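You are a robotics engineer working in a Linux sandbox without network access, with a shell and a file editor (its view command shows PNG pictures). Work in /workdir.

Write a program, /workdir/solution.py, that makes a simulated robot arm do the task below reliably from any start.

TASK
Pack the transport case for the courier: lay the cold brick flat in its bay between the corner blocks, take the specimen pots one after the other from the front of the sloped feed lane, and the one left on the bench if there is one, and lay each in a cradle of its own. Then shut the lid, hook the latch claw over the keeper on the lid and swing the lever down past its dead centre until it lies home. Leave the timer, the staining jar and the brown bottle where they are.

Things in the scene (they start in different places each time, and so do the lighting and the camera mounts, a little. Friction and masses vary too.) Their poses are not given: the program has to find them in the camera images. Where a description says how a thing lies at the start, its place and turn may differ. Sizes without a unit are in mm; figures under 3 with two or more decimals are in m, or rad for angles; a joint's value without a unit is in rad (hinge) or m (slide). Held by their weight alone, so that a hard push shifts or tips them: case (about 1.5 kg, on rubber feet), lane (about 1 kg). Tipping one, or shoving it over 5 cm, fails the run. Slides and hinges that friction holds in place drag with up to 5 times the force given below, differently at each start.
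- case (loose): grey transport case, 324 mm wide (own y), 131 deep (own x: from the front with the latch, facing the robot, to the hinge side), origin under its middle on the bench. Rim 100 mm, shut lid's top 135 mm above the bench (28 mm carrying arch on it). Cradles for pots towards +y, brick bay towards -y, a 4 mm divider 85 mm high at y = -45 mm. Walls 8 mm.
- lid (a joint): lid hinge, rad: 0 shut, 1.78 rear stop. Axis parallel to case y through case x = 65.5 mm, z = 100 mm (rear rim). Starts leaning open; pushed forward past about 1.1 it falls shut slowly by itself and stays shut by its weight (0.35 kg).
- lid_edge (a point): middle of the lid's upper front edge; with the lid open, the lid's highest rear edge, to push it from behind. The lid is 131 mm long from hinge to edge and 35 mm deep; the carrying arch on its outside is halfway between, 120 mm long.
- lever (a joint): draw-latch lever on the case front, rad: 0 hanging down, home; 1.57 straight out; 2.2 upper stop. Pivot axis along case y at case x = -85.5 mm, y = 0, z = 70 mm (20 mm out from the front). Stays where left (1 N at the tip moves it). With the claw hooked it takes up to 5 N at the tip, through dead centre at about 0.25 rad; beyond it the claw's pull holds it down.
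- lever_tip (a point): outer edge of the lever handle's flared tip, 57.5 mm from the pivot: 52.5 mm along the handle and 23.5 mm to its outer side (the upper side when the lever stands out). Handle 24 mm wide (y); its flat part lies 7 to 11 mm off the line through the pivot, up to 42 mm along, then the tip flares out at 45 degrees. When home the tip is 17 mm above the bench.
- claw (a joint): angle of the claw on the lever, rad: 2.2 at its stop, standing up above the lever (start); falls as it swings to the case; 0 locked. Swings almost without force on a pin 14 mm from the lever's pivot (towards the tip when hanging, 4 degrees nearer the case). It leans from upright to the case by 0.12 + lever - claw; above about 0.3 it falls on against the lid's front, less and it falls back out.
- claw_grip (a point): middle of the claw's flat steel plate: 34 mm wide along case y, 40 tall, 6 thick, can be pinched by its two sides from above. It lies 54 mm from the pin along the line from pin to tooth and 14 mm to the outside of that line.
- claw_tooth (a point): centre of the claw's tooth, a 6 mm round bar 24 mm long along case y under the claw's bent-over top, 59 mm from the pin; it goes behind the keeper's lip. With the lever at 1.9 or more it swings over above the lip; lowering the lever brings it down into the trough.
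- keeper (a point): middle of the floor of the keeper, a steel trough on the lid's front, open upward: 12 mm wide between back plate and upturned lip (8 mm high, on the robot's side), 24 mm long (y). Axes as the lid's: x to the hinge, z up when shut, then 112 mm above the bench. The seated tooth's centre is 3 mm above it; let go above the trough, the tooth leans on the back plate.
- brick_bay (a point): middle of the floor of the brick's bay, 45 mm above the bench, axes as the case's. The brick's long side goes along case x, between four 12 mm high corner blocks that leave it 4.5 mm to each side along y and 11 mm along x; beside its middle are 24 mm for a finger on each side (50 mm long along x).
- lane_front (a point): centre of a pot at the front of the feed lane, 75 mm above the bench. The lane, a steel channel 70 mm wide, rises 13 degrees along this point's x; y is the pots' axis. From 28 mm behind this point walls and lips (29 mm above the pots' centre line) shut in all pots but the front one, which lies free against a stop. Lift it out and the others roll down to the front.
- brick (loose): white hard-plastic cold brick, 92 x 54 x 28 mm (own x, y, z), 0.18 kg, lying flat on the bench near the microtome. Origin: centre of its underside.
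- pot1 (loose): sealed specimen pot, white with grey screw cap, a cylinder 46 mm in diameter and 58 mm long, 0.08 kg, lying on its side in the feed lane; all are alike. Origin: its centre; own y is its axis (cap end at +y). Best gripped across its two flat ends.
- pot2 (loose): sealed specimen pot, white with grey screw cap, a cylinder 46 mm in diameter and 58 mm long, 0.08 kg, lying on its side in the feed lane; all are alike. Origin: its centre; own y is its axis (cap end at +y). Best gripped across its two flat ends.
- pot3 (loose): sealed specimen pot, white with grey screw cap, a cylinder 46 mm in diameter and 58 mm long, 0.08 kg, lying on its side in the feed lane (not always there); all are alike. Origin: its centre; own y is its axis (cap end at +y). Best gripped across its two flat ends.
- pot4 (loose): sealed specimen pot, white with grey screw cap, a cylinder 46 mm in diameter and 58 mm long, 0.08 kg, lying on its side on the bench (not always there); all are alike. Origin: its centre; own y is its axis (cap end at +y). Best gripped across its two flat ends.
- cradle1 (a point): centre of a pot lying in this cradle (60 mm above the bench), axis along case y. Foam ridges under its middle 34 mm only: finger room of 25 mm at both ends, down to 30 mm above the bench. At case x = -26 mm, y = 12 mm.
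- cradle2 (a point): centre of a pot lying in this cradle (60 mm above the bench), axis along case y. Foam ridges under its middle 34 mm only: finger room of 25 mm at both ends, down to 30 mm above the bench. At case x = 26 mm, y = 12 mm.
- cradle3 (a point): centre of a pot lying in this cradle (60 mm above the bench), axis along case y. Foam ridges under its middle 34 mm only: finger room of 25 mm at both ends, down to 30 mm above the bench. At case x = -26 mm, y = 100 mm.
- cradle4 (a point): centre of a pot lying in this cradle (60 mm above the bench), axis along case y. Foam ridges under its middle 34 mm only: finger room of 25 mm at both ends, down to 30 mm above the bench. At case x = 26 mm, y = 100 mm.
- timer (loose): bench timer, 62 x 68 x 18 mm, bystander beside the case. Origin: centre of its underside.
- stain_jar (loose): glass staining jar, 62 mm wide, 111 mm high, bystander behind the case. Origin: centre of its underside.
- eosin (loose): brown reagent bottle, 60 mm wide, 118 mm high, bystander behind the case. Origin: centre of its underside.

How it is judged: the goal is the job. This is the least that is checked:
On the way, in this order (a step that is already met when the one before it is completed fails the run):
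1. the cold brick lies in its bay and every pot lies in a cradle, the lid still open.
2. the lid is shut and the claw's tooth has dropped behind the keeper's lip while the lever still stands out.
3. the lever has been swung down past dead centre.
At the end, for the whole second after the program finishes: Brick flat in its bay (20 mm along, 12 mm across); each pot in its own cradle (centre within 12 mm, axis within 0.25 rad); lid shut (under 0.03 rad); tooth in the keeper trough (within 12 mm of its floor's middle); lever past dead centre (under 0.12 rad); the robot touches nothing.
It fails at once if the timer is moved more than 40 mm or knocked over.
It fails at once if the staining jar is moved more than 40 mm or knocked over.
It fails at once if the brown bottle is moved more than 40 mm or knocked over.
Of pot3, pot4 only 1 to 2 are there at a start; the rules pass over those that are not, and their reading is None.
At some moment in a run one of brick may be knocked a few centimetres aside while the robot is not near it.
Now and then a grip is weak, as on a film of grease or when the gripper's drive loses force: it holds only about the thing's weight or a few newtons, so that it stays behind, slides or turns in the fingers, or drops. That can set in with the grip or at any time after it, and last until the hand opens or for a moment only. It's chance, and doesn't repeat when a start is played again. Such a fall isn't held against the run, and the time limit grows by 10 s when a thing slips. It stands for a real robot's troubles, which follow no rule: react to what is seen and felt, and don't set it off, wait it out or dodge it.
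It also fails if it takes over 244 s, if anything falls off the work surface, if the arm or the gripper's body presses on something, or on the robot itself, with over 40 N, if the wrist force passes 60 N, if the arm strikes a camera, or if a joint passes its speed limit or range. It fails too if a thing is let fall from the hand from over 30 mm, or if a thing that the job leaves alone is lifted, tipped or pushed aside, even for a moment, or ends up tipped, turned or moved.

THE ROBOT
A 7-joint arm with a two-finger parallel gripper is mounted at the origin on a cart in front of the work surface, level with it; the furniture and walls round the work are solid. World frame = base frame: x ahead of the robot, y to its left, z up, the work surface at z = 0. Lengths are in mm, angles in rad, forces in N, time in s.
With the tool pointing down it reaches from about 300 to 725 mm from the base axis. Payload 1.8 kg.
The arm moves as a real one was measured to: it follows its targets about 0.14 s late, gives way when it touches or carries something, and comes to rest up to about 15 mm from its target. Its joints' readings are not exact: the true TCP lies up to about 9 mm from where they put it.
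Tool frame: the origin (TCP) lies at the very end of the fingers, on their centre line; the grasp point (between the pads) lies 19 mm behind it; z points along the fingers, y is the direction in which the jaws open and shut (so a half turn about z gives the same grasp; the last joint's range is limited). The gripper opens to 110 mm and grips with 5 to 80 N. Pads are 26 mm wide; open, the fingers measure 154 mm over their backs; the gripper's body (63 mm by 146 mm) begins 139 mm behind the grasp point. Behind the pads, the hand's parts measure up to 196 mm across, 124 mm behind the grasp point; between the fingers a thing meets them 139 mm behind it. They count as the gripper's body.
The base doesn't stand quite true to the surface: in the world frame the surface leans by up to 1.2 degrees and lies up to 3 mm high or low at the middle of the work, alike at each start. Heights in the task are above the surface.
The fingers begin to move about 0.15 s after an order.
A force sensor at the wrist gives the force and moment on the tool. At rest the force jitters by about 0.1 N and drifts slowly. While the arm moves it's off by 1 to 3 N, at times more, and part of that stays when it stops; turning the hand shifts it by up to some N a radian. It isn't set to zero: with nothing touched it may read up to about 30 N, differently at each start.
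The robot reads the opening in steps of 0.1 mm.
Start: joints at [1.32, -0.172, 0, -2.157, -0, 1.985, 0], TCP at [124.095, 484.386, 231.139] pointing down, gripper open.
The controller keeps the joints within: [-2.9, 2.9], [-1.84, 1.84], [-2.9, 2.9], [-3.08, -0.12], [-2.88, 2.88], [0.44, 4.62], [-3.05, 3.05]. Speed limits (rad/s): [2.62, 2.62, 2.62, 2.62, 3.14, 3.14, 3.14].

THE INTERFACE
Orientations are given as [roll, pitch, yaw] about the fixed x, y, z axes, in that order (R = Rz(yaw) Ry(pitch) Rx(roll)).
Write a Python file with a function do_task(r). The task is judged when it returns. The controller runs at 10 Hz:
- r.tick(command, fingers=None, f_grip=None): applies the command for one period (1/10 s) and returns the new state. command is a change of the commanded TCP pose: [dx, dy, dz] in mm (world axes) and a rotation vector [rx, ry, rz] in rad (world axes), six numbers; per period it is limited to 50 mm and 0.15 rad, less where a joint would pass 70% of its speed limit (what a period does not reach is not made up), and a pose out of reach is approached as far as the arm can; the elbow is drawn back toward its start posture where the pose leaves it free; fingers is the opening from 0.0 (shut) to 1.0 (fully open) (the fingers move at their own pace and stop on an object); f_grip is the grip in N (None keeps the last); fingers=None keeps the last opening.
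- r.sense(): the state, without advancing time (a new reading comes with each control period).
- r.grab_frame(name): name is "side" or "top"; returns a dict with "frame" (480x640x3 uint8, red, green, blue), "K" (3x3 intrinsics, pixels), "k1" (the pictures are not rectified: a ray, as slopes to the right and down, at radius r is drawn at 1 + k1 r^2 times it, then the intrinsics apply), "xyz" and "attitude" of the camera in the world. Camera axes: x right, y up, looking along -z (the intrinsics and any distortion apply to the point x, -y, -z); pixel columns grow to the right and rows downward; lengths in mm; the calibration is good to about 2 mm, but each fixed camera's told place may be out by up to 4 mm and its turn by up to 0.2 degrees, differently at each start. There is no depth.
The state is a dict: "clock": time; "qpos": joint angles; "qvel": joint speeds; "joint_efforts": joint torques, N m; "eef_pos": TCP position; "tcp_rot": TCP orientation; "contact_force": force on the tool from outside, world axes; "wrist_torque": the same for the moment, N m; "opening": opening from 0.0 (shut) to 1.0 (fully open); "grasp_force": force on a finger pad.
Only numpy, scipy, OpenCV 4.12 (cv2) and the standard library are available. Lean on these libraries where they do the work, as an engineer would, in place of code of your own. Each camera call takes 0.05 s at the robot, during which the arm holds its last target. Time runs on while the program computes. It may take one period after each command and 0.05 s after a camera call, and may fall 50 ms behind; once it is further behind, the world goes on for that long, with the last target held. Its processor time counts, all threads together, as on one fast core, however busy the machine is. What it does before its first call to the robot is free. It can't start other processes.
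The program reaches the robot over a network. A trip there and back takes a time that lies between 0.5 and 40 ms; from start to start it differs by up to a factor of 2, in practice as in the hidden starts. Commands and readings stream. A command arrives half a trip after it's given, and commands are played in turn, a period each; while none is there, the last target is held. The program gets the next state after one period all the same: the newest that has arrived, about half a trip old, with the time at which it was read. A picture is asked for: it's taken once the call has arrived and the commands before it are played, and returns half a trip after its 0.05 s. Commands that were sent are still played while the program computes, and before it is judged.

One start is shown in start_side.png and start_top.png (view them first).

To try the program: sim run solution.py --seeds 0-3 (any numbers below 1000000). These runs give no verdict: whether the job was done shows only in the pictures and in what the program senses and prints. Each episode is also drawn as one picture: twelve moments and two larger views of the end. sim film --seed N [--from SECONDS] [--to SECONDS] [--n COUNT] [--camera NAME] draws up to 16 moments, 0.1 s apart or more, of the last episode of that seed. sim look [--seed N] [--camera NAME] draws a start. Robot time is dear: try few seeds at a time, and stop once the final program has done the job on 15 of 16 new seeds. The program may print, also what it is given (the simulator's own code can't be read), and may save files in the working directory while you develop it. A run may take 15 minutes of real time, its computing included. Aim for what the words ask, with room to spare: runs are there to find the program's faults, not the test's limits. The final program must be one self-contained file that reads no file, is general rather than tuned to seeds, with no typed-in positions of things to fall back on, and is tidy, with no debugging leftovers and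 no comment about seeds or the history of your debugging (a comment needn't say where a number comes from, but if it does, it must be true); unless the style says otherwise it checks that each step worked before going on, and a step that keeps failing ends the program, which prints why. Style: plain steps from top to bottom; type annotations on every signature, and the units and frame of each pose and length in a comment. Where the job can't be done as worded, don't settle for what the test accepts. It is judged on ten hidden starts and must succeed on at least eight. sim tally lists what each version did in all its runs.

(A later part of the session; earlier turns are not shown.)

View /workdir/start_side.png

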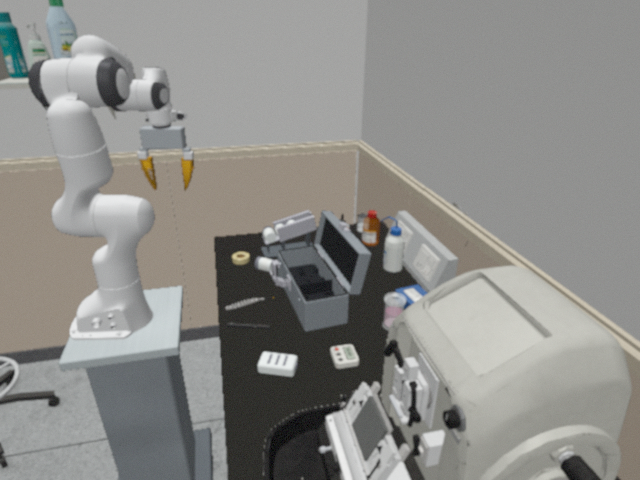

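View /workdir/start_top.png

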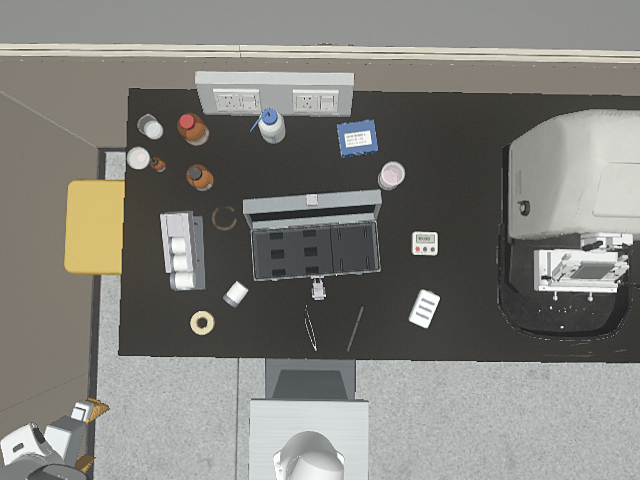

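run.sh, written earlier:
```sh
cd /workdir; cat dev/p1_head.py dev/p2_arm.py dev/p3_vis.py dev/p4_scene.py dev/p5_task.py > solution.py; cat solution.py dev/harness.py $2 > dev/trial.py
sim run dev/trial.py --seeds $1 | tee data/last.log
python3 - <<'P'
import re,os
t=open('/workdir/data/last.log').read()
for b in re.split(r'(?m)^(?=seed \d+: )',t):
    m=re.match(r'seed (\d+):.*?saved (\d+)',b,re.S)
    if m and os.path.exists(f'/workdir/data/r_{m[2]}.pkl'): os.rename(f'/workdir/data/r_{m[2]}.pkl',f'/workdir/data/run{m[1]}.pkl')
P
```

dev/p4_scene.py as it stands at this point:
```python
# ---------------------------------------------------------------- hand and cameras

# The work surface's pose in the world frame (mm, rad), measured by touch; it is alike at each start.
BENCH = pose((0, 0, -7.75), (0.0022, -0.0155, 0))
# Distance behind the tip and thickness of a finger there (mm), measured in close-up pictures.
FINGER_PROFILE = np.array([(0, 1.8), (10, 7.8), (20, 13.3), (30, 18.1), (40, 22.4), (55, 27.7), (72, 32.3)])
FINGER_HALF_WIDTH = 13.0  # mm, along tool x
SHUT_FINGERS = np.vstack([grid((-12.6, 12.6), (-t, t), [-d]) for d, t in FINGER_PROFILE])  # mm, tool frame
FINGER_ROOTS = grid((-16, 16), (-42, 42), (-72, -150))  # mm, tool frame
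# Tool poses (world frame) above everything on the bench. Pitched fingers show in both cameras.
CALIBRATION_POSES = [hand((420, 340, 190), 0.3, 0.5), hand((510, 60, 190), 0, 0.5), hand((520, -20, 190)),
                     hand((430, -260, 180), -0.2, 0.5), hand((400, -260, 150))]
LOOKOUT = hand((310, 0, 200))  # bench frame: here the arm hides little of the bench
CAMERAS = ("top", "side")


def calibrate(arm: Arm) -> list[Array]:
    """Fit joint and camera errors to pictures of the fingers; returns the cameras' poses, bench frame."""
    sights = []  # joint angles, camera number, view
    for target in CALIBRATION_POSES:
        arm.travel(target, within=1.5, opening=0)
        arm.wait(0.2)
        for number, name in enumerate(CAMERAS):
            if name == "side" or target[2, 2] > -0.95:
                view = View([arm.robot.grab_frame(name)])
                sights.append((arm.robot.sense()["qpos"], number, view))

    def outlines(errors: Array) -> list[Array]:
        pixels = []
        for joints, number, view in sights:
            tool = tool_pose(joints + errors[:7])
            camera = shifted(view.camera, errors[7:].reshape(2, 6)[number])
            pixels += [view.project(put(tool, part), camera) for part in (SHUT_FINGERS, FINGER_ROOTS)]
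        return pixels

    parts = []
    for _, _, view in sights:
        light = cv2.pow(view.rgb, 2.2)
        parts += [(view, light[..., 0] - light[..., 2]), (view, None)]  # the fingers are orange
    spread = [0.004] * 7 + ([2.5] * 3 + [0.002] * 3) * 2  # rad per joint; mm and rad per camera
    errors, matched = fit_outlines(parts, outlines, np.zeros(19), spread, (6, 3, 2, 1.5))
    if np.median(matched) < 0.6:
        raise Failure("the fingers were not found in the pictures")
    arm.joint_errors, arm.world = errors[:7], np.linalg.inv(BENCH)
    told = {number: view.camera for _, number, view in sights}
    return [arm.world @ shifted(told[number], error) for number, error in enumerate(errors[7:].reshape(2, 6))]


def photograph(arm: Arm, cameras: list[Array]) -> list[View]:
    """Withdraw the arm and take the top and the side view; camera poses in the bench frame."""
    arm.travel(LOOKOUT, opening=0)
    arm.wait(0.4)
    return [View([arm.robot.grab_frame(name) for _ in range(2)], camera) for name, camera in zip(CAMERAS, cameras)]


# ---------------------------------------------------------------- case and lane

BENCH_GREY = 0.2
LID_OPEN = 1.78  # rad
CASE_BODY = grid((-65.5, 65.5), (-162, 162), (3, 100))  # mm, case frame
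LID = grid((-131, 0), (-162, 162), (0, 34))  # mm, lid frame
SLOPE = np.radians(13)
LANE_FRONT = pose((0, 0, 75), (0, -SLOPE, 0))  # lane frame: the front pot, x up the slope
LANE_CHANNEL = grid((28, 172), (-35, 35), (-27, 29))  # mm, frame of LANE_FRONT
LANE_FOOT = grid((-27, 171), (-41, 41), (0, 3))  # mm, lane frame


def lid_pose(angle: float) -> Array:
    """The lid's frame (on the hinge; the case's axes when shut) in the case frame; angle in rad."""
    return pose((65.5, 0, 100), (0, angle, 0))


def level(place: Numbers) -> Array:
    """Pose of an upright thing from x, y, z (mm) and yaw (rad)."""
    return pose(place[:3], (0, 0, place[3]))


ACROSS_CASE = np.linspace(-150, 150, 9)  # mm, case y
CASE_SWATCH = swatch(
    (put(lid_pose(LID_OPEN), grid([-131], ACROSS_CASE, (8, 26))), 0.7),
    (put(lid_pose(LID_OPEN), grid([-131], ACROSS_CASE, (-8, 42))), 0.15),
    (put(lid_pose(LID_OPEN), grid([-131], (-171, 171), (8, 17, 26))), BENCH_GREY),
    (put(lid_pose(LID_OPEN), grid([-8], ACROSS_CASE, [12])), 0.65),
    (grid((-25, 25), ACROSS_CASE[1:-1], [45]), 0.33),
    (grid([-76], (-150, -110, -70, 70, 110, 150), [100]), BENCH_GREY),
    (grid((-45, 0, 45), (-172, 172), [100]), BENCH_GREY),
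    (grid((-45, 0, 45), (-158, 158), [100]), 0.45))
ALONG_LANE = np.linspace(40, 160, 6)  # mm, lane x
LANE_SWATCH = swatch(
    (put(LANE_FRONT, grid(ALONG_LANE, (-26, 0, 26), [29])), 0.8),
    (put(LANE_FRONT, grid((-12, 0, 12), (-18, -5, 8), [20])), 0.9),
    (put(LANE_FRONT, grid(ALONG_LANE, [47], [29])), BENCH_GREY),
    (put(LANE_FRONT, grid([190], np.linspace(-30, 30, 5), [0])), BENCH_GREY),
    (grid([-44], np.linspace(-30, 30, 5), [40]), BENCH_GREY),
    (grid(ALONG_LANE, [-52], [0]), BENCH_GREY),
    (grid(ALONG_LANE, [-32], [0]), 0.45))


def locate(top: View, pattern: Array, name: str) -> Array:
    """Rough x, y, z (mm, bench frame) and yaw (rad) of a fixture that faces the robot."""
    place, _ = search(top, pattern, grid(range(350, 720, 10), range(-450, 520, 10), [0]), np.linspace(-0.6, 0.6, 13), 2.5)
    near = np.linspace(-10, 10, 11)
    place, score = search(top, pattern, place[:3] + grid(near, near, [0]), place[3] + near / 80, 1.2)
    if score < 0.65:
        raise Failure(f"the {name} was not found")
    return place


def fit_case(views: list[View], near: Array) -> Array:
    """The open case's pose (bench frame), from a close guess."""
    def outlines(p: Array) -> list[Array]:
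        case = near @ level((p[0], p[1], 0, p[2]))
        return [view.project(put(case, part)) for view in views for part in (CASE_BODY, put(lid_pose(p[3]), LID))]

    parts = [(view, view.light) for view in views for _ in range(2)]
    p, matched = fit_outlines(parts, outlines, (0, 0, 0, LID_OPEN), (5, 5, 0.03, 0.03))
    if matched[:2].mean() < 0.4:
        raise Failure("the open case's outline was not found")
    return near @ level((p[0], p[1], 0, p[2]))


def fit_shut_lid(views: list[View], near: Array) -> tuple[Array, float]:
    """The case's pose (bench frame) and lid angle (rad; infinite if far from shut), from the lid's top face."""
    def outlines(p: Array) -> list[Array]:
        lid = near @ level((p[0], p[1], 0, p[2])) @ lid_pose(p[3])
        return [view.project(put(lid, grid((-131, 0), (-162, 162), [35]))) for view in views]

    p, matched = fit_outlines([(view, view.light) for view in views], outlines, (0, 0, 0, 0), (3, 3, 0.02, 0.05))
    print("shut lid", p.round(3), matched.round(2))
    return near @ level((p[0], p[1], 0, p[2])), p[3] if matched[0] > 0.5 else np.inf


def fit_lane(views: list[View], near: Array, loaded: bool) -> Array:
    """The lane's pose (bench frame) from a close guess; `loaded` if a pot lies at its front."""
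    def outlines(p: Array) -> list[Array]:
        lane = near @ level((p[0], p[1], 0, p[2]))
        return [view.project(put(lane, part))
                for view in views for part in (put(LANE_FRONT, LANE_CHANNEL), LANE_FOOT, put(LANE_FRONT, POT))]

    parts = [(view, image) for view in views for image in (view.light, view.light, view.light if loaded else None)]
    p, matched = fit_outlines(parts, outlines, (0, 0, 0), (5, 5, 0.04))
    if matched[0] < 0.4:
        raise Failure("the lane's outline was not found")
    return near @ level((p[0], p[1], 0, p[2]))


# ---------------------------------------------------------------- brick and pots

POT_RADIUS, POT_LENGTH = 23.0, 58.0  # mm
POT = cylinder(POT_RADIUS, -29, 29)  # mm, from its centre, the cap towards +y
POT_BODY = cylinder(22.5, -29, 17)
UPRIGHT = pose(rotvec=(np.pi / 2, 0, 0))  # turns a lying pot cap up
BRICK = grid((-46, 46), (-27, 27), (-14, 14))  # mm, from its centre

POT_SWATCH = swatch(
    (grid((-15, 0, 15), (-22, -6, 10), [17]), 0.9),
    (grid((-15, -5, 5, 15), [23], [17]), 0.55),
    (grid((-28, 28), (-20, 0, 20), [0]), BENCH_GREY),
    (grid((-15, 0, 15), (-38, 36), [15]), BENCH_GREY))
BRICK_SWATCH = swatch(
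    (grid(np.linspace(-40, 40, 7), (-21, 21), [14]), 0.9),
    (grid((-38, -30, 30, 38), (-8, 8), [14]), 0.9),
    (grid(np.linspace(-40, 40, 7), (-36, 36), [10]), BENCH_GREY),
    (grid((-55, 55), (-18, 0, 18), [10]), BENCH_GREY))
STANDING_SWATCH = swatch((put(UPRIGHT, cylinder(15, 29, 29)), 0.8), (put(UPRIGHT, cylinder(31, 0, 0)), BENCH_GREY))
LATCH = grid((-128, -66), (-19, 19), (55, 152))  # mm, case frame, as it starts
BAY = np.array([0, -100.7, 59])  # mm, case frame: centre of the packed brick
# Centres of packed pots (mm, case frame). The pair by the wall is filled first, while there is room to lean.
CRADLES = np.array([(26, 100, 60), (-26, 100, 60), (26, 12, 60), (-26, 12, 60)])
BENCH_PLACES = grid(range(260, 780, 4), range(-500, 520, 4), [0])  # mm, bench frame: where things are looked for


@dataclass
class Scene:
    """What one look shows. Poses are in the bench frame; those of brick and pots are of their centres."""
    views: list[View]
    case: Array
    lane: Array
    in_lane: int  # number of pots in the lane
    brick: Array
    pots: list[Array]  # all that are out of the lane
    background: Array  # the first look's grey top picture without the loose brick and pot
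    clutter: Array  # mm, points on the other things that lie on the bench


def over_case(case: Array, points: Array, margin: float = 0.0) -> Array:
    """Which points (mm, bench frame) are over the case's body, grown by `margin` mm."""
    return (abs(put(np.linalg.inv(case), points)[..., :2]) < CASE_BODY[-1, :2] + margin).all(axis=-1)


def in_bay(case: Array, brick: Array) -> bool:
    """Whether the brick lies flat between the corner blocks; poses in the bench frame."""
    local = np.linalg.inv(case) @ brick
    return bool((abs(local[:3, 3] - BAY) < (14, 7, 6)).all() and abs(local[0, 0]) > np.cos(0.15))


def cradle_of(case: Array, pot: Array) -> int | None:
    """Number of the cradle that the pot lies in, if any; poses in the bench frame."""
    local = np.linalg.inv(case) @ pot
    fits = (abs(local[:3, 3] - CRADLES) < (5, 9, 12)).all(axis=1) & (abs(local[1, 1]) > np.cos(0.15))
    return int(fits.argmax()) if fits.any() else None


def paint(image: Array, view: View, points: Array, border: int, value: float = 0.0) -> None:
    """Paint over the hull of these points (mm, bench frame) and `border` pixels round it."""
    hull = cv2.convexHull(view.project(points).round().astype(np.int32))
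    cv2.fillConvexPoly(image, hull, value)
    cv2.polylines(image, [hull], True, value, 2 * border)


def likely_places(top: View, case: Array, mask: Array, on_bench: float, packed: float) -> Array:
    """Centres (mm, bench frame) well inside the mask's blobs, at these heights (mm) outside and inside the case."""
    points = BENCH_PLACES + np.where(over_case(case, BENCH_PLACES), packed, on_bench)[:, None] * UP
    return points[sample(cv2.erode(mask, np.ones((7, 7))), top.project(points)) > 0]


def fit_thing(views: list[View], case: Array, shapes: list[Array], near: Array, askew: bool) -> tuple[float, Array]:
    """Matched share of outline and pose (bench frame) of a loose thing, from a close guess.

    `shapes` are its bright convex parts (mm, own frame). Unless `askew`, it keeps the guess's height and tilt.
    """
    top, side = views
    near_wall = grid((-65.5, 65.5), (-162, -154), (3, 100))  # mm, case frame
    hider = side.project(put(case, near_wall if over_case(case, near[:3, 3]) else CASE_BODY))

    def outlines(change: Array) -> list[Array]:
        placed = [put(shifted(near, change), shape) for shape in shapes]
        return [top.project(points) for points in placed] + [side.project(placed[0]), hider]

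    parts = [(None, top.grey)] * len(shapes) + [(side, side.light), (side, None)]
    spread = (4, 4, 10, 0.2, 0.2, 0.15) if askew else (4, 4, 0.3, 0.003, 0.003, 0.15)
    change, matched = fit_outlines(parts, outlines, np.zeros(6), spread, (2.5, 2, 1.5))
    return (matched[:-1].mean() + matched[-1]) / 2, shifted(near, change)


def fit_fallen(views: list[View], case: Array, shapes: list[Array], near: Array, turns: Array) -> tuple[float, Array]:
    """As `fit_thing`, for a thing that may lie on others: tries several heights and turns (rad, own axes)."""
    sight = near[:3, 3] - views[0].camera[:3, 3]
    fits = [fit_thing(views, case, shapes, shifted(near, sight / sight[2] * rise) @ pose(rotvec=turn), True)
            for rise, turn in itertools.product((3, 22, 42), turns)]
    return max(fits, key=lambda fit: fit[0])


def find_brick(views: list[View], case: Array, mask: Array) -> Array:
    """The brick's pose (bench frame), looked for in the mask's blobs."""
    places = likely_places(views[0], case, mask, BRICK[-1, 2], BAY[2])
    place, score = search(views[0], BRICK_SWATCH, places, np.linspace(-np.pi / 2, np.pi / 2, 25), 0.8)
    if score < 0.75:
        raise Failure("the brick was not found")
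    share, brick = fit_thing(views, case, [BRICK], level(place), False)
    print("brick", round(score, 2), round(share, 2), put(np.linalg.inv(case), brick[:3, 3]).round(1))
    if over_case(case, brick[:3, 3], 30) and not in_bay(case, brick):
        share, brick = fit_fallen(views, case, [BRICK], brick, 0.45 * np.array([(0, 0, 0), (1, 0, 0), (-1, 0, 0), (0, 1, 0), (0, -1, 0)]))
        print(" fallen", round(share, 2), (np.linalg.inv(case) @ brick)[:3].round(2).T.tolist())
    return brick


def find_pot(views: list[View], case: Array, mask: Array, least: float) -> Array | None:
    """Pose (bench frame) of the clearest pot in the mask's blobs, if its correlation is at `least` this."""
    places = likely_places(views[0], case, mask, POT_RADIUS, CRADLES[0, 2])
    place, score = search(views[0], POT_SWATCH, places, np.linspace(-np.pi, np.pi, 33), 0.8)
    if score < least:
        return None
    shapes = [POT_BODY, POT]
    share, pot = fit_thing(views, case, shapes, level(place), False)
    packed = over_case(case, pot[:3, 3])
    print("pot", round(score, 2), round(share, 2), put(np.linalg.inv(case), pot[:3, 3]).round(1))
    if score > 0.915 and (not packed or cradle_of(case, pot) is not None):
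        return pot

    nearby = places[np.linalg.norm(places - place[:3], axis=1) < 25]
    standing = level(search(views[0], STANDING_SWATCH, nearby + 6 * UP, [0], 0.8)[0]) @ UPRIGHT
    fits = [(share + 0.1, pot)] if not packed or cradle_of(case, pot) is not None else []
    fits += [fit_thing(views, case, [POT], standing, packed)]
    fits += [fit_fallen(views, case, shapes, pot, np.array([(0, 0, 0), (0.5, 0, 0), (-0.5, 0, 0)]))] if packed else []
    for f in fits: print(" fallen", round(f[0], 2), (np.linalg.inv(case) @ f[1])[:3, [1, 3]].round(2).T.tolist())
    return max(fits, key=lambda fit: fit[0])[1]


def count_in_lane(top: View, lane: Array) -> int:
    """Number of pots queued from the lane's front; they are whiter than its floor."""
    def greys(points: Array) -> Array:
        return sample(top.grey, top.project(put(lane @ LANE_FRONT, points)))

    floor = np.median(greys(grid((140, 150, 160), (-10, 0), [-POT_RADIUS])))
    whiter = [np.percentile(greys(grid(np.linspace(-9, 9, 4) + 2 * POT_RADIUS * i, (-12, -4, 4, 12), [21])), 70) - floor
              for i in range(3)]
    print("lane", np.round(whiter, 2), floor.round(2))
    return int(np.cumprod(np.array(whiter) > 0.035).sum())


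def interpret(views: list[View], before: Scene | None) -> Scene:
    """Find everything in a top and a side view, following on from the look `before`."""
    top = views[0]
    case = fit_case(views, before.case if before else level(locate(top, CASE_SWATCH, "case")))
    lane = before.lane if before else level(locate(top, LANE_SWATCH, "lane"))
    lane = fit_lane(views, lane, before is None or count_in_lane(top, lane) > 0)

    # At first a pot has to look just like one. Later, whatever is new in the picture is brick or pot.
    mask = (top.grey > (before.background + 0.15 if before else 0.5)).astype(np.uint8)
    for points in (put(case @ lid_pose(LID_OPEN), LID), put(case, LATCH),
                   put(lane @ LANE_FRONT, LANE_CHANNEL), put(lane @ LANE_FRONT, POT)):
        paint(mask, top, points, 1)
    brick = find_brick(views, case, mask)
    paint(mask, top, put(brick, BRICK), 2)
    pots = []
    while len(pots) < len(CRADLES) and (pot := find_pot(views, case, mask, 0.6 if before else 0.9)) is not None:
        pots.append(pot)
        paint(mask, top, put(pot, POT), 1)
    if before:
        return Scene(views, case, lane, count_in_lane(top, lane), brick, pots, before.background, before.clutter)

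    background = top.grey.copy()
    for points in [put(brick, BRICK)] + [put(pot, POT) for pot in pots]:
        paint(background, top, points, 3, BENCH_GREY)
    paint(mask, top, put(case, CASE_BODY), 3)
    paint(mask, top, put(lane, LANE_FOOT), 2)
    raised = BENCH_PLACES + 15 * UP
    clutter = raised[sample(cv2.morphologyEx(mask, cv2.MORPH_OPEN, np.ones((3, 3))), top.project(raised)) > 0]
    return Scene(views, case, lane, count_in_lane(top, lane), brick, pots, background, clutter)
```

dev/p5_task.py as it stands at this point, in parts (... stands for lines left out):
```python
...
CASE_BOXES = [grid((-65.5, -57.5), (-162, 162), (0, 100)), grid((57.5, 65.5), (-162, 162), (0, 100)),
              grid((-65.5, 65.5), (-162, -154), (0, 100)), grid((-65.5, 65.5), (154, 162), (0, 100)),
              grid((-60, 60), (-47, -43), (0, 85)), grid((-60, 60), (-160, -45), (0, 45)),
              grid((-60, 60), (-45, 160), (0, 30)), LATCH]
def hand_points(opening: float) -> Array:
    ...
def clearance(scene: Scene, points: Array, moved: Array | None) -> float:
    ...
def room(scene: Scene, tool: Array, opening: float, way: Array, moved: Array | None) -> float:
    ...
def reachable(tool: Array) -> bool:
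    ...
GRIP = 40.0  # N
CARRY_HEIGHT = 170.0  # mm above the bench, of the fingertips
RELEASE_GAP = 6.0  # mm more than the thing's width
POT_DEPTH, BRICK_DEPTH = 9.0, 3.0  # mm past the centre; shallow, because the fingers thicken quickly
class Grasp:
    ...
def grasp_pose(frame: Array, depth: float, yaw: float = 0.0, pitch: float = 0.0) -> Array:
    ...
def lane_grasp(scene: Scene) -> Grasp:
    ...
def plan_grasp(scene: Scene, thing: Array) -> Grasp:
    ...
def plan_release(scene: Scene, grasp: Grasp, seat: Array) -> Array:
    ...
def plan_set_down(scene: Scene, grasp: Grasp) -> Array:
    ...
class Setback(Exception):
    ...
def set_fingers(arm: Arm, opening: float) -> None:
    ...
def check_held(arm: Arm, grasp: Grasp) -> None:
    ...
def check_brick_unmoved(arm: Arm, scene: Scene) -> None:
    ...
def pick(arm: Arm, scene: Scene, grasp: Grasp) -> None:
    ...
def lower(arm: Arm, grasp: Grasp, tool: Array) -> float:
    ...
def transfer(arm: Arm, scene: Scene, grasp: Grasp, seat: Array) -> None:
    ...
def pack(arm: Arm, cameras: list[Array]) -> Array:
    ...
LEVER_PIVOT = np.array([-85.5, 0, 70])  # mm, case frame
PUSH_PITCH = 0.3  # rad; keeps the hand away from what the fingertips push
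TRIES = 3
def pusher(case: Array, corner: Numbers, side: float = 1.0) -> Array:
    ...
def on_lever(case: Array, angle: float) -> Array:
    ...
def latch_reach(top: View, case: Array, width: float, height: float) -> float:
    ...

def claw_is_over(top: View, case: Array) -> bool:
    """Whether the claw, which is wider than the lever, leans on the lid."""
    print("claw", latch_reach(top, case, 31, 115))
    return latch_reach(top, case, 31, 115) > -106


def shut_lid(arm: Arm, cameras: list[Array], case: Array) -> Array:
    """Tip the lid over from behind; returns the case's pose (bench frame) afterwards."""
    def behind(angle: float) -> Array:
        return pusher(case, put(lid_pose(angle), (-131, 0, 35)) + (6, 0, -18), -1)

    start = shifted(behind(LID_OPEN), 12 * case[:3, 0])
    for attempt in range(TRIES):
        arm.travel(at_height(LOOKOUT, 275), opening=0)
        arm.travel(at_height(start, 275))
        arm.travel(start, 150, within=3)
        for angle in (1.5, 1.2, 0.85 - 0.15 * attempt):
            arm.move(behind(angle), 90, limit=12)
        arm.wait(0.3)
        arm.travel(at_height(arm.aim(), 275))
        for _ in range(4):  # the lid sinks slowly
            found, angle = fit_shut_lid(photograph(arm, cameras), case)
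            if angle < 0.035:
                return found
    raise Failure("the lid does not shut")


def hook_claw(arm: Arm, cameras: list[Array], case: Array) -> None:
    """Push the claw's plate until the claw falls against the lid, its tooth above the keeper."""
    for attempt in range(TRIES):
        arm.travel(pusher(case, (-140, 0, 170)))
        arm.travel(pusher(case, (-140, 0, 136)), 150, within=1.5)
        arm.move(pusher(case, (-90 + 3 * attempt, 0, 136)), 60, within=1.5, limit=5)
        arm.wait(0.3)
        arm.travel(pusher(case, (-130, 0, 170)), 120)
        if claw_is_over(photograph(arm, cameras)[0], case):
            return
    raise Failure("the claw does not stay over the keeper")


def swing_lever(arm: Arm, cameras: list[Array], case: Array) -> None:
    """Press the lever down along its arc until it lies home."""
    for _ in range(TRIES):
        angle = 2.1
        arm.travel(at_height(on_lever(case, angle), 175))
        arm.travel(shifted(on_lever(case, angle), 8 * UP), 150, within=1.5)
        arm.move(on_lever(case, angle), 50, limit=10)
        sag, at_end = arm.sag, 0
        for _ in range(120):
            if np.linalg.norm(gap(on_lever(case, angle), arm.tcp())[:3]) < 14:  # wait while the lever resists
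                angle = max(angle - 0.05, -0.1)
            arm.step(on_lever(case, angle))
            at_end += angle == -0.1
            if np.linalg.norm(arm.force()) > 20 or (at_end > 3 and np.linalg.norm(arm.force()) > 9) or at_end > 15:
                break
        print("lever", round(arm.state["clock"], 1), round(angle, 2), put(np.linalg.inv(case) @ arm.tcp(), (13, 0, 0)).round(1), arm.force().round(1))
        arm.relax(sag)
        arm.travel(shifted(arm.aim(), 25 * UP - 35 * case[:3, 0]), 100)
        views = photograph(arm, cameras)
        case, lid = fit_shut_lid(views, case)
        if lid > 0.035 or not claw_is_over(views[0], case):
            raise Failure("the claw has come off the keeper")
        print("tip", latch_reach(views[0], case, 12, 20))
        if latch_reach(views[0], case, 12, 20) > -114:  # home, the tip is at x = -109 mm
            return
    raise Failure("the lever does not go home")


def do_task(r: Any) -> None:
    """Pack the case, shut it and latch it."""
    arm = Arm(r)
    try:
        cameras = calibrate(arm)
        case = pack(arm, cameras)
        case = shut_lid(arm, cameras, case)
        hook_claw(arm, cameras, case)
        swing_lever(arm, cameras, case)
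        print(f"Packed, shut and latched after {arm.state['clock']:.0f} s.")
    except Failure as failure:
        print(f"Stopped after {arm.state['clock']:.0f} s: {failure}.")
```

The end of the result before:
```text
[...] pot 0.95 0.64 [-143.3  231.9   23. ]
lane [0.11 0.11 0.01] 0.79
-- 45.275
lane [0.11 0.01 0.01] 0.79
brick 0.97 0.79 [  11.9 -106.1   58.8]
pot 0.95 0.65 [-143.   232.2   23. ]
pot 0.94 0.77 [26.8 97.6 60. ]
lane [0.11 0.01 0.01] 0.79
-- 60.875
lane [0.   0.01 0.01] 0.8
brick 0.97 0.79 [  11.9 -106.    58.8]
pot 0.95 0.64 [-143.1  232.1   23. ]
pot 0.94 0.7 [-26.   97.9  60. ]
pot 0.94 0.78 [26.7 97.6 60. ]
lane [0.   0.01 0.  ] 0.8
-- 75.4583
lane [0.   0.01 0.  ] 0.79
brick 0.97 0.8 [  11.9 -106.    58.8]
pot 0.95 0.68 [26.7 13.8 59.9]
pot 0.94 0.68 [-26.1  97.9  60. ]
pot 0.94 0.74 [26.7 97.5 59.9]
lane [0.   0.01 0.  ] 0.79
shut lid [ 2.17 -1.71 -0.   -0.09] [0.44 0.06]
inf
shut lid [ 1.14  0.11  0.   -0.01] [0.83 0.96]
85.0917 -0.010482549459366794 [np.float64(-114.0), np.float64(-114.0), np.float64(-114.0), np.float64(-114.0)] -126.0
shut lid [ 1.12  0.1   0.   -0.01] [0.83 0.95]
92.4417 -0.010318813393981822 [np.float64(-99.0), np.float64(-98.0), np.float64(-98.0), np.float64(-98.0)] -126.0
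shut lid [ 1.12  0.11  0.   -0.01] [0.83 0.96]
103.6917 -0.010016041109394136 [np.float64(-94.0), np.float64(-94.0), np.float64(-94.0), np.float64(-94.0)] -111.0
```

```bash
cd /workdir; python3 - <<'E'
s=open('dev/p4_scene.py').read()
s=s.replace("p[3] if matched[0] > 0.5 else np.inf","p[3] if matched[0] > 0.6 and p[3] > -0.07 else np.inf")
open('dev/p4_scene.py','w').write(s)
s=open('dev/p5_task.py').read()
s=s.replace("case, 31, 115","case, 29, 115").replace("> -114:","> -115:")
s=s.replace('''case: Array) -> Array:
    """Tip the lid over from behind; returns the case's pose (bench frame) afterwards."""''','''case: Array) -> None:
    """Tip the lid over from behind, so that it falls shut."""''')
s=s.replace('''            found, angle = fit_shut_lid(photograph(arm, cameras), case)
            if angle < 0.035:
                return found''','''            if fit_shut_lid(photograph(arm, cameras), case)[1] < 0.03:
                return''').replace("case = shut_lid(","shut_lid(").replace("lid > 0.035","lid > 0.03")
open('dev/p5_task.py','w').write(s)
E
cat > dev/inject.py <<'E'
_tick=_R.tick;_I={'rng':None,'t':None,'n':0,'held':False,'f':0,'open':0}
def _t(s,c,f=None,g=None):
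    st=s.r.sense()
    if f is not None: _I['f']=f
    if _I['rng'] is None and _D['frames']: _I['rng']=np.random.default_rng(int(_D['frames'][0][2]['xyz'][0]*1000))
    held=st['grasp_force']>10 and st['opening']>.3
    if held and not _I['held'] and _I['n']<3 and _I['rng'].random()<.6: _I['t']=st['clock']+_I['rng'].uniform(1.2,4.6)
    _I['held']=held
    if _I['t'] and st['clock']>_I['t']:
        _I['t']=None
        if held: _I['n']+=1;_I['open']=5;_I['w']=st['opening']+.045;print('#### DROP',round(st['clock'],1),st['eef_pos'].round())
    if _I['open']: _I['open']-=1;f=_I['w'] if _I['open'] else 0
    return _tick(s,c,f,g)
_R.tick=_t
def shut_lid(*a): raise Failure('PACKED (test ends)')
E
bash dev/run.sh 3-6 dev/inject.py > /dev/null; grep -v '^    lane' data/last.log
```

```text
seed 3: ran (151.82 s, 7.1 s of it while the program computed)
  peaks (forces smoothed over 0.04 s; joint_speed as a share of its limit): {'wrist_N': 12.79, 'joint_speed': 0.54}
  printed:
    brick 0.98 0.57 [-128.3 -322.2   14.2]
    pot 0.95 0.76 [-132.5  206.2   23. ]
    grasp 9.0 54 72 [-0. -0. -1.]
    unmoved 0.0
    gripped 22.5 51.5 40.0 [0.1 0.3 0.8]
    #### DROP 26.8 [587. -77. 144.]
    At 28 s the thing slipped out of the fingers; looking again.
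    brick 0.97 0.6 [  -3.4 -106.2   58.8]
    pot 0.95 0.76 [-132.5  206.2   23. ]
    gripped 36.3 55.7 40.0 [-0.2  0.1  0.7]
    #### DROP 39.7 [607. 125. 143.]
    At 40 s the thing slipped out of the fingers; looking again.
    brick 0.96 0.61 [ -10.6 -106.4   58.8]
    pot 0.95 0.76 [-132.6  206.    23. ]
    pot 0.83 0.3 [22.1 55.7 60. ]
     fallen 0.82 [[-0.04, -0.07, 1.0], [28.79, 53.68, 64.55]]
     fallen 0.56 [[-0.97, 0.21, -0.08], [23.1, 55.58, 67.95]]
    grasp 9.0 46.0 64.0 [ 0. -0. -1.]
    gripped 48.0 42.8 40.0 [-0.1 -0.1 -0.3]
    set down 9.9 [[0.0, 0.81, -0.58], [360.0, 120.0, 35.11]]
    #### DROP 52.5 [361. 122. 165.]
    At 53 s the thing slipped out of the fingers; looking again.
    brick 0.96 0.61 [ -10.6 -106.4   58.8]
    pot 0.95 0.75 [-132.6  206.    23. ]
    pot 0.83 0.26 [-243.3   33.    23. ]
     fallen 0.36 [[-0.8, 0.6, 0.0], [-243.27, 33.03, 23.01]]
     fallen 0.87 [[0.0, -0.0, 1.0], [-236.4, 28.04, 28.89]]
    gripped 63.2 55.7 40.0 [-0.6 -0.4  0.5]
    lowered 69.2 [-0.7  0.4 -0.5] [ 0.5 -0.3  0.6]
    brick 0.96 0.62 [ -10.7 -106.3   58.8]
    pot 0.95 0.75 [-132.6  206.    23. ]
    pot 0.9 0.63 [26.4 97.3 60. ]
     fallen 0.73 [[0.07, 1.0, 0.0], [26.44, 97.35, 59.98]]
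     fallen 0.58 [[-0.06, -0.07, 1.0], [26.8, 90.8, 69.12]]
     fallen 0.78 [[0.03, 1.0, 0.09], [26.73, 98.07, 60.5]]
    pot 0.83 0.41 [-236.2   36.9   23. ]
     fallen 0.51 [[0.07, 1.0, -0.0], [-236.17, 36.91, 23.03]]
     fallen 0.86 [[0.0, -0.0, 1.0], [-236.37, 28.05, 28.89]]
    gripped 79.0 55.7 40.0 [-0.2  0.3  0.7]
    lowered 85.6 [-1.1  0.3 -0.9] [ 0.8 -1.2  5.3]
    brick 0.96 0.61 [ -10.7 -106.4   58.8]
    pot 0.95 0.75 [-132.6  206.    23. ]
    pot 0.91 0.6 [26.3 97.4 60. ]
     fallen 0.7 [[0.06, 1.0, 0.0], [26.33, 97.45, 59.98]]
     fallen 0.55 [[-0.07, -0.05, 1.0], [26.7, 91.07, 68.41]]
     fallen 0.77 [[0.02, 1.0, 0.09], [26.65, 98.03, 60.69]]
    pot 0.9 0.5 [-26.1  98.9  59.9]
     fallen 0.6 [[-0.06, 1.0, 0.0], [-26.14, 98.88, 59.95]]
     fallen 0.5 [[-0.04, -0.09, 1.0], [-25.62, 91.93, 68.1]]
     fallen 0.71 [[0.01, 1.0, -0.06], [-25.08, 96.22, 59.41]]
    pot 0.83 0.41 [-236.    36.8   23. ]
     fallen 0.51 [[0.07, 1.0, -0.0], [-236.02, 36.85, 23.03]]
     fallen 0.86 [[0.0, -0.0, 1.0], [-236.37, 27.97, 28.89]]
    grasp 8.0 58.0 76.0 [ 0.23 -0.09 -0.97]
    gripped 95.9 55.7 40.0 [-1.2 -0.3  0.7]
    lowered 102.7 [-1.5 -0.1 -1.1] [1.6 0.  3.6]
    brick 0.96 0.63 [ -10.6 -106.3   58.8]
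    pot 0.91 0.56 [26.6 96.8 59.9]
     fallen 0.66 [[-0.01, 1.0, 0.0], [26.56, 96.8, 59.91]]
     fallen 0.46 [[-0.08, -0.05, 1.0], [26.64, 90.73, 74.64]]
     fallen 0.72 [[-0.02, 1.0, 0.08], [26.89, 98.15, 57.88]]
    pot 0.9 0.5 [-26.1  98.8  60. ]
     fallen 0.6 [[-0.06, 1.0, 0.0], [-26.08, 98.81, 59.96]]
     fallen 0.51 [[-0.04, -0.08, 1.0], [-25.56, 91.71, 68.33]]
     fallen 0.72 [[0.01, 1.0, -0.06], [-25.05, 96.27, 59.35]]
    pot 0.9 0.53 [26.3 10.9 59.9]
     fallen 0.63 [[0.05, 1.0, 0.0], [26.31, 10.86, 59.91]]
     fallen 0.43 [[-0.06, 0.0, 1.0], [26.19, 4.56, 75.55]]
     fallen 0.68 [[0.08, 0.93, -0.37], [27.31, 16.62, 57.72]]
    pot 0.83 0.27 [-243.1   33.    23. ]
     fallen 0.37 [[-0.79, 0.61, 0.0], [-243.09, 32.97, 23.01]]
     fallen 0.86 [[0.0, -0.0, 1.0], [-236.34, 28.02, 28.89]]
    grasp -36.4 58.0 65.0 [-0.03 -0.37 -0.93]
    At 112 s the fingers were stopped on the way in; looking again.
    brick 0.96 0.59 [ -10.7 -106.4   58.8]
    pot 0.91 0.54 [26.6 99.1 59.9]
     fallen 0.64 [[-0.01, 1.0, 0.0], [26.58, 99.1, 59.92]]
     fallen 0.47 [[-0.1, -0.07, 0.99], [27.09, 93.36, 72.51]]
     fallen 0.71 [[-0.02, 1.0, 0.07], [26.81, 100.41, 57.93]]
    pot 0.9 0.49 [-26.   98.6  60. ]
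     fallen 0.59 [[-0.08, 1.0, 0.0], [-26.0, 98.64, 59.96]]
     fallen 0.49 [[-0.04, -0.09, 1.0], [-25.58, 91.93, 67.87]]
     fallen 0.73 [[0.01, 1.0, -0.07], [-25.06, 96.06, 59.48]]
    pot 0.89 0.53 [26.   5.6 59.9]
     fallen 0.63 [[0.04, 1.0, 0.0], [25.98, 5.57, 59.9]]
     fallen 0.42 [[-0.06, -0.03, 1.0], [26.85, 0.19, 65.13]]
     fallen 0.73 [[0.01, 1.0, 0.04], [27.06, 5.47, 57.0]]
    pot 0.83 0.27 [-243.    32.6   23. ]
     fallen 0.37 [[-0.81, 0.59, 0.0], [-242.98, 32.56, 23.0]]
     fallen 0.86 [[0.0, -0.0, 1.0], [-236.33, 27.94, 28.89]]
    grasp 9.0 46.0 64.0 [ 0. -0. -1.]
    gripped 120.1 41.9 40.0 [-1.  -0.3  0.1]
    set down 11.1 [[0.0, -0.81, -0.58], [360.0, -240.0, 35.5]]
    lowered 128.4 [-1.   0.5  0.7] [-0.4  0.   0. ]
    brick 0.96 0.62 [ -10.7 -106.4   58.8]
    pot 0.94 0.62 [-225.2 -238.7   22.8]
    pot 0.91 0.5 [26.6 99.1 59.9]
     fallen 0.6 [[-0.01, 1.0, 0.0], [26.56, 99.11, 59.93]]
     fallen 0.46 [[-0.1, -0.07, 0.99], [27.15, 93.33, 72.4]]
     fallen 0.72 [[-0.01, 1.0, 0.06], [26.9, 100.09, 57.86]]
    pot 0.9 0.49 [-26.   98.7  60. ]
     fallen 0.59 [[-0.08, 1.0, 0.0], [-25.97, 98.72, 59.96]]
     fallen 0.49 [[-0.04, -0.09, 1.0], [-25.52, 91.93, 68.05]]
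     fallen 0.71 [[0.01, 1.0, -0.07], [-25.01, 96.14, 59.44]]
    pot 0.89 0.53 [26.1  5.6 59.9]
     fallen 0.63 [[0.03, 1.0, 0.0], [26.1, 5.59, 59.9]]
     fallen 0.4 [[-0.05, -0.05, 1.0], [26.75, 0.67, 64.93]]
     fallen 0.72 [[0.01, 1.0, 0.04], [27.11, 5.48, 57.06]]
    grasp 9.0 58.0 76.0 [ 0. -0. -1.]
    gripped 140.3 55.5 40.0 [-0.6  0.6  0.5]
    lowered 146.1 [0.  0.  0.1] [-0.2  0.  -0.6]
    brick 0.96 0.63 [ -10.8 -106.4   58.8]
    pot 0.91 0.51 [26.5 99.1 59.9]
     fallen 0.61 [[0.0, 1.0, 0.0], [26.48, 99.12, 59.93]]
     fallen 0.46 [[-0.1, -0.07, 0.99], [26.76, 93.03, 73.4]]
     fallen 0.69 [[-0.02, 1.0, 0.07], [26.9, 100.35, 58.0]]
    pot 0.9 0.42 [-25.7  98.   59.9]
     fallen 0.52 [[-0.1, 0.99, 0.0], [-25.68, 97.97, 59.92]]
     fallen 0.52 [[-0.01, -0.08, 1.0], [-25.83, 93.1, 55.42]]
     fallen 0.67 [[-0.04, 0.99, 0.11], [-25.14, 99.11, 56.58]]
    pot 0.9 0.53 [26.   5.6 59.9]
     fallen 0.63 [[0.04, 1.0, 0.0], [25.97, 5.59, 59.9]]
     fallen 0.39 [[-0.04, -0.05, 1.0], [26.68, 0.71, 64.95]]
     fallen 0.7 [[0.01, 1.0, 0.04], [27.01, 5.48, 56.97]]
    pot 0.9 0.39 [-26.3   9.7  59.9]
     fallen 0.49 [[0.01, -1.0, -0.0], [-26.3, 9.75, 59.93]]
     fallen 0.43 [[-0.02, 0.11, 0.99], [-25.65, 13.5, 66.65]]
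     fallen 0.61 [[-0.01, -1.0, 0.03], [-24.92, 9.53, 56.54]]
    Stopped after 149 s: PACKED (test ends).
    saved 494835
seed 4: ran (142.24 s, 6.49 s of it while the program computed)
  peaks (forces smoothed over 0.04 s; joint_speed as a share of its limit): {'wrist_N': 17.19, 'joint_speed': 0.46}
  printed:
    brick 0.98 0.62 [ -91.6 -297.2   13.8]
    pot 0.96 0.7 [-197.1  148.3   23. ]
    grasp 9.0 54 72 [-0.  0. -1.]
    unmoved 0.0
    gripped 20.9 51.5 40.0 [-0.3 -0.   0.6]
    lowered 26.0 [ 0.1 -0.   0. ] [-0.4  0.3  0.3]
    brick 0.97 0.5 [  -0.4 -102.    58.8]
    pot 0.96 0.72 [-197.4  148.4   23. ]
    gripped 36.1 55.7 40.0 [ 0.  -0.2  1.2]
    #### DROP 38.8 [613. 132. 183.]
    At 40 s the thing slipped out of the fingers; looking again.
    brick 0.97 0.52 [  -0.4 -102.    58.8]
    pot 0.96 0.73 [-197.3  148.4   23. ]
    pot 0.94 0.54 [ 25.  -11.5  60. ]
     fallen 0.5 [[-0.04, 0.0, 1.0], [26.13, -7.17, 54.35]]
     fallen 0.76 [[-0.01, -0.98, -0.18], [26.33, -8.43, 57.31]]
    grasp -9.8 58.0 70.0 [ 0.02  0.18 -0.98]
    gripped 48.4 64.4 40.9 [-0.4  4.6 -0.7]
    At 50 s the fingers did not shut on the thing as planned; looking again.
    brick 0.98 0.5 [  -0.4 -102.    58.8]
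    pot 0.96 0.69 [-197.2  147.8   23. ]
    pot 0.95 0.5 [ 24.8 -10.6  59.9]
     fallen 0.41 [[-0.07, 0.17, 0.98], [26.14, -3.81, 65.55]]
     fallen 0.75 [[-0.0, -0.99, -0.17], [26.26, -8.74, 56.83]]
    grasp -9.1 58.0 76.0 [ 0.02  0.17 -0.99]
    gripped 58.4 64.0 41.0 [-0.1  3.7 -0.3]
    At 61 s the thing is caught; looking again.
    brick 0.97 0.58 [  -0.2 -101.8   58.8]
    pot 0.96 0.72 [-190.   148.3   23. ]
    pot 0.94 0.48 [ 24.9 -11.   59.9]
     fallen 0.49 [[-0.14, 0.04, 0.99], [28.56, -7.73, 53.27]]
     fallen 0.69 [[-0.01, -1.0, -0.08], [26.36, -9.87, 57.65]]
    grasp -4.4 58.0 76.0 [ 0.01  0.08 -1.  ]
    gripped 68.4 61.2 40.2 [0.3 2.7 0.4]
    At 71 s the thing is caught; looking again.
    brick 0.97 0.56 [   0.1 -101.3   58.8]
    pot 0.96 0.71 [-185.3  143.9   23. ]
    pot 0.95 0.52 [ 26.3 -12.8  59.9]
     fallen 0.47 [[-0.06, 0.06, 1.0], [27.36, -7.84, 50.74]]
     fallen 0.71 [[-0.01, -1.0, -0.06], [26.84, -11.53, 55.86]]
    grasp -5.5 58.0 76.0 [ 0.01  0.06 -1.  ]
    gripped 78.1 60.7 40.2 [0.1 1.7 0.2]
    At 80 s the thing is caught; looking again.
    brick 0.97 0.58 [   0.  -101.5   58.8]
    pot 0.96 0.7 [-177.2  141.4   23. ]
    pot 0.95 0.45 [ 25.3 -13.   59.9]
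     fallen 0.45 [[-0.06, 0.06, 1.0], [27.46, -7.67, 50.68]]
     fallen 0.74 [[-0.02, -1.0, 0.01], [27.41, -12.05, 56.61]]
    grasp 2.7 58.0 76.0 [-0.   -0.01 -1.  ]
    gripped 87.7 59.9 40.0 [0.1 1.9 0.1]
    At 90 s the thing is caught; looking again.
    brick 0.97 0.65 [   0.  -101.2   58.8]
    pot 0.96 0.72 [-171.2  138.7   23. ]
    pot 0.94 0.43 [ 28.  -13.3  59.9]
     fallen 0.49 [[-0.05, 0.1, 0.99], [27.55, -8.42, 50.76]]
     fallen 0.74 [[0.0, -1.0, 0.02], [27.8, -12.21, 56.78]]
    grasp 2.6 58.0 76.0 [-0.   -0.02 -1.  ]
    gripped 97.6 60.0 40.0 [0.  1.7 0. ]
    At 100 s the thing is caught; looking again.
    brick 0.97 0.61 [   0.1 -100.9   58.8]
    pot 0.96 0.72 [-165.5  136.4   23. ]
    pot 0.95 0.43 [ 27.2 -13.5  59.9]
     fallen 0.35 [[-0.05, 0.07, 1.0], [26.49, -8.27, 59.89]]
     fallen 0.73 [[0.01, -1.0, 0.01], [26.87, -12.45, 56.77]]
    grasp 2.9 58.0 76.0 [-0.   -0.01 -1.  ]
    gripped 107.5 60.0 40.0 [0.  1.7 0. ]
    At 110 s the thing is caught; looking again.
    brick 0.97 0.63 [  -0.1 -101.    58.8]
    pot 0.96 0.7 [-158.3  136.4   23. ]
    pot 0.95 0.44 [ 27.7 -13.3  59.9]
     fallen 0.38 [[-0.07, 0.01, 1.0], [28.18, -7.23, 58.67]]
     fallen 0.74 [[-0.01, -1.0, 0.01], [27.33, -12.3, 55.2]]
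    grasp 0.3 58.0 76.0 [-0.   -0.01 -1.  ]
    gripped 117.1 59.9 40.0 [0.1 1.3 0.1]
    At 119 s the thing is caught; looking again.
    brick 0.97 0.67 [   0.  -101.1   58.8]
    pot 0.96 0.69 [-151.8  133.6   23. ]
    pot 0.94 0.42 [ 25.5 -13.3  59.9]
     fallen 0.44 [[-0.04, 0.02, 1.0], [27.33, -6.49, 57.11]]
     fallen 0.75 [[0.01, -1.0, 0.01], [26.91, -12.49, 56.46]]
    grasp 2.7 58.0 76.0 [-0.   -0.01 -1.  ]
    gripped 126.7 59.8 40.0 [0.1 1.4 0.2]
    At 129 s the thing is caught; looking again.
    brick 0.97 0.64 [   0.  -100.9   58.8]
    pot 0.96 0.69 [-143.6  133.5   23. ]
    pot 0.95 0.41 [ 25.4 -13.3  59.9]
     fallen 0.42 [[-0.02, 0.03, 1.0], [26.89, -6.98, 59.39]]
     fallen 0.76 [[0.0, -1.0, 0.01], [26.74, -12.31, 56.74]]
    grasp 3.0 58.0 76.0 [-0.   -0.01 -1.  ]
    gripped 136.1 59.8 40.0 [0.  1.2 0.1]
    At 138 s the thing is caught; looking again.
    Stopped after 141 s: the brick was not found.
    saved 496585
seed 5: ran (151.02 s, 7.13 s of it while the program computed)
  peaks (forces smoothed over 0.04 s; joint_speed as a share of its limit): {'wrist_N': 24.78, 'joint_speed': 0.44}
  printed:
    brick 0.98 0.52 [-160.1 -270.2   13.8]
    pot 0.96 0.65 [-137.6  115.4   23. ]
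    grasp 9.0 54 72 [ 0. -0. -1.]
    unmoved 0.012121212121212121
    gripped 21.7 52.1 39.4 [-0.9 -0.4  0.7]
    lowered 27.3 [-0.1 -1.   0.1] [0.2 0.1 1.7]
    brick 0.96 0.73 [  10.9 -106.2   58.7]
    pot 0.96 0.65 [-137.7  115.6   23. ]
    gripped 37.6 55.7 40.0 [-0.2 -0.6  0.5]
    lowered 43.6 [0.  0.8 0.3] [-0.2 -0.5 -0.2]
    brick 0.96 0.74 [  10.9 -106.1   58.7]
    pot 0.96 0.65 [-137.8  115.6   23. ]
    pot 0.93 0.68 [23.4 99.4 60. ]
    gripped 54.2 55.7 40.0 [-0.5 -0.3  0.9]
    #### DROP 56.0 [462. 381. 177.]
    At 57 s the thing slipped out of the fingers; looking again.
    brick 0.96 0.74 [  10.9 -106.2   58.7]
    pot 0.96 0.65 [-137.7  115.6   23. ]
    pot 0.96 0.88 [ 61.4 291.5  23. ]
    pot 0.93 0.67 [23.4 99.4 60. ]
    gripped 65.8 55.7 40.0 [-0.5 -0.2  0.9]
    #### DROP 68.0 [519. 264. 176.]
    At 69 s the thing slipped out of the fingers; looking again.
    brick 0.96 0.73 [  10.8 -106.2   58.7]
    pot 0.96 0.65 [-137.8  115.6   23. ]
    pot 0.95 0.88 [ 60.1 291.6  23. ]
    pot 0.94 0.57 [-29.4 121.1  60. ]
     fallen 0.51 [[-0.04, -0.08, 1.0], [-27.68, 117.75, 71.52]]
     fallen 0.97 [[-0.02, 1.0, -0.09], [-27.46, 121.18, 60.92]]
    pot 0.93 0.65 [23.3 99.3 60. ]
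    grasp -15.7 58.0 76.0 [-0.   -0.09 -1.  ]
    gripped 77.5 65.9 40.2 [-0.6 -5.3 -0.7]
    At 79 s the fingers did not shut on the thing as planned; looking again.
    brick 0.96 0.77 [  10.7 -106.4   58.7]
    pot 0.96 0.66 [-137.5  117.4   23. ]
    pot 0.95 0.88 [ 60.8 293.   23. ]
    pot 0.94 0.58 [-29.1 121.6  60. ]
     fallen 0.54 [[-0.04, -0.09, 0.99], [-27.45, 118.39, 70.72]]
     fallen 0.96 [[-0.02, 1.0, -0.07], [-27.32, 121.75, 61.29]]
    pot 0.93 0.65 [ 23.3 100.   60. ]
    grasp -13.7 58.0 76.0 [-0.   -0.07 -1.  ]
    gripped 87.7 65.5 40.1 [-0.4 -5.1 -0.4]
    At 89 s the fingers did not shut on the thing as planned; looking again.
    brick 0.97 0.79 [  10.8 -106.3   58.7]
    pot 0.96 0.65 [-137.3  118.6   23. ]
    pot 0.95 0.88 [ 61.2 294.   23. ]
    pot 0.94 0.55 [-29.1 122.4  60. ]
     fallen 0.53 [[-0.04, -0.07, 1.0], [-27.55, 118.02, 70.13]]
     fallen 0.96 [[-0.02, 1.0, -0.05], [-27.15, 122.04, 61.41]]
    pot 0.93 0.67 [24.4 98.3 60. ]
    grasp -11.9 58.0 76.0 [-0.   -0.05 -1.  ]
    gripped 97.9 65.0 40.0 [-0.2 -5.  -0.1]
    At 99 s the fingers did not shut on the thing as planned; looking again.
    brick 0.96 0.77 [  10.4 -106.8   58.7]
    pot 0.96 0.66 [-137.2  120.    23. ]
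    pot 0.95 0.88 [ 61.6 295.   23. ]
    pot 0.94 0.62 [-29.1 122.9  60. ]
     fallen 0.52 [[-0.06, -0.12, 0.99], [-27.62, 119.48, 68.9]]
     fallen 0.91 [[-0.02, 1.0, 0.03], [-27.25, 123.39, 61.0]]
    pot 0.93 0.67 [ 24.1 100.   60. ]
    grasp -9.5 58.0 76.0 [ 0.    0.03 -1.  ]
    gripped 108.2 64.6 40.1 [-0.3 -4.4 -0.3]
    At 110 s the fingers did not shut on the thing as planned; looking again.
    brick 0.97 0.76 [  10.5 -106.4   58.7]
    pot 0.96 0.66 [-137.   121.7   23. ]
    pot 0.95 0.88 [ 62.  296.4  23. ]
    pot 0.94 0.63 [-28.5 124.2  60. ]
     fallen 0.52 [[-0.04, -0.02, 1.0], [-28.05, 118.13, 70.26]]
     fallen 0.98 [[-0.01, 1.0, 0.01], [-27.29, 123.94, 61.68]]
    pot 0.93 0.69 [24. 99. 60.]
    grasp -5.9 58.0 76.0 [ 0.    0.01 -1.  ]
    gripped 117.1 64.1 39.9 [-0.1 -3.7  0.2]
    At 118 s the fingers did not shut on the thing as planned; looking again.
    brick 0.97 0.76 [  10.1 -106.8   58.7]
    pot 0.96 0.65 [-136.8  123.3   23. ]
    pot 0.95 0.88 [ 62.5 297.7  23. ]
    pot 0.94 0.61 [-28.2 124.9  60. ]
     fallen 0.51 [[-0.06, -0.07, 1.0], [-27.7, 118.78, 69.57]]
     fallen 0.96 [[0.02, 1.0, 0.04], [-27.17, 125.01, 61.23]]
    pot 0.93 0.63 [24.5 98.  60. ]
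    grasp -6.4 58.0 76.0 [ 0.    0.04 -1.  ]
    gripped 126.0 65.0 39.6 [-0.1 -3.3  0.2]
    At 127 s the fingers did not shut on the thing as planned; looking again.
    brick 0.96 0.77 [  10.3 -106.1   58.7]
    pot 0.96 0.65 [-136.6  124.9   23. ]
    pot 0.95 0.88 [ 63.  299.1  23. ]
    pot 0.94 0.69 [-28.3 127.   60. ]
     fallen 0.5 [[-0.05, 0.1, 0.99], [-27.65, 121.65, 67.53]]
     fallen 0.96 [[0.03, 1.0, -0.0], [-27.34, 123.81, 61.77]]
    pot 0.93 0.75 [24.4 98.7 60. ]
    grasp -5.8 58.0 76.0 [-0. -0. -1.]
    gripped 134.8 64.0 39.9 [-0.2 -3.6  0.2]
    At 138 s the thing is caught; looking again.
    brick 0.97 0.71 [  11.1 -107.4   58.7]
    pot 0.96 0.63 [-131.   130.7   23. ]
    pot 0.95 0.79 [ 71.6 301.2  23. ]
    pot 0.94 0.68 [-27.5 125.4  60. ]
     fallen 0.52 [[-0.07, -0.06, 1.0], [-27.24, 118.26, 69.67]]
     fallen 0.9 [[0.02, 1.0, 0.06], [-27.02, 124.38, 61.43]]
    pot 0.93 0.72 [24.7 99.2 60. ]
    grasp -9.8 58.0 76.0 [ 0.    0.06 -1.  ]
    gripped 145.3 65.6 39.6 [-0.3 -3.9 -0.2]
    At 147 s the fingers did not shut on the thing as planned; looking again.
    brick 0.97 0.69 [  11.2 -106.    58.7]
    pot 0.96 0.63 [-130.5  132.8   23. ]
    pot 0.95 0.76 [ 72.6 302.8  23. ]
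    pot 0.94 0.66 [-27.8 125.1  60. ]
     fallen 0.57 [[-0.07, -0.02, 1.0], [-27.08, 119.13, 69.47]]
     fallen 0.97 [[0.03, 1.0, -0.01], [-26.96, 123.69, 61.93]]
    pot 0.93 0.71 [25.1 98.7 60. ]
    Stopped after 149 s: the case is still not packed after twelve transfers.
    saved 468998
seed 6: ran (28.86 s, 1.85 s of it while the program computed)
  peaks (forces smoothed over 0.04 s; joint_speed as a share of its limit): {'wrist_N': 5.02, 'joint_speed': 0.44}
  printed:
    brick 0.98 0.55 [-116.  -212.    14.1]
    pot 0.95 0.72 [-176.4  192.4   23. ]
    grasp 9.0 54 72 [-0. -0. -1.]
    unmoved 0.0
    gripped 22.1 51.5 40.0 [-0.7  0.1  0.7]
    #### DROP 24.0 [ 531. -165.  179.]
    At 25 s the thing slipped out of the fingers; looking again.
    brick 0.97 0.46 [  -2.7 -162.    14. ]
     fallen 0.79 [[1.0, -0.03, 0.0], [0.02, 0.72, 0.69], [-0.02, -0.69, 0.72], [-2.48, -163.18, 5.56]]
    pot 0.95 0.7 [-176.5  190.1   23. ]
    Stopped after 27 s: the thing at [ 581. -185.    6.] mm is out of reach.
    saved 477819
seed 3 drawn, picture: /workdir/pics/film_22_3.png
seed 4 drawn, picture: /workdir/pics/film_22_4.png
seed 5 drawn, picture: /workdir/pics/film_22_5.png
seed 6 drawn, picture: /workdir/pics/film_22_6.png
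4 run
```

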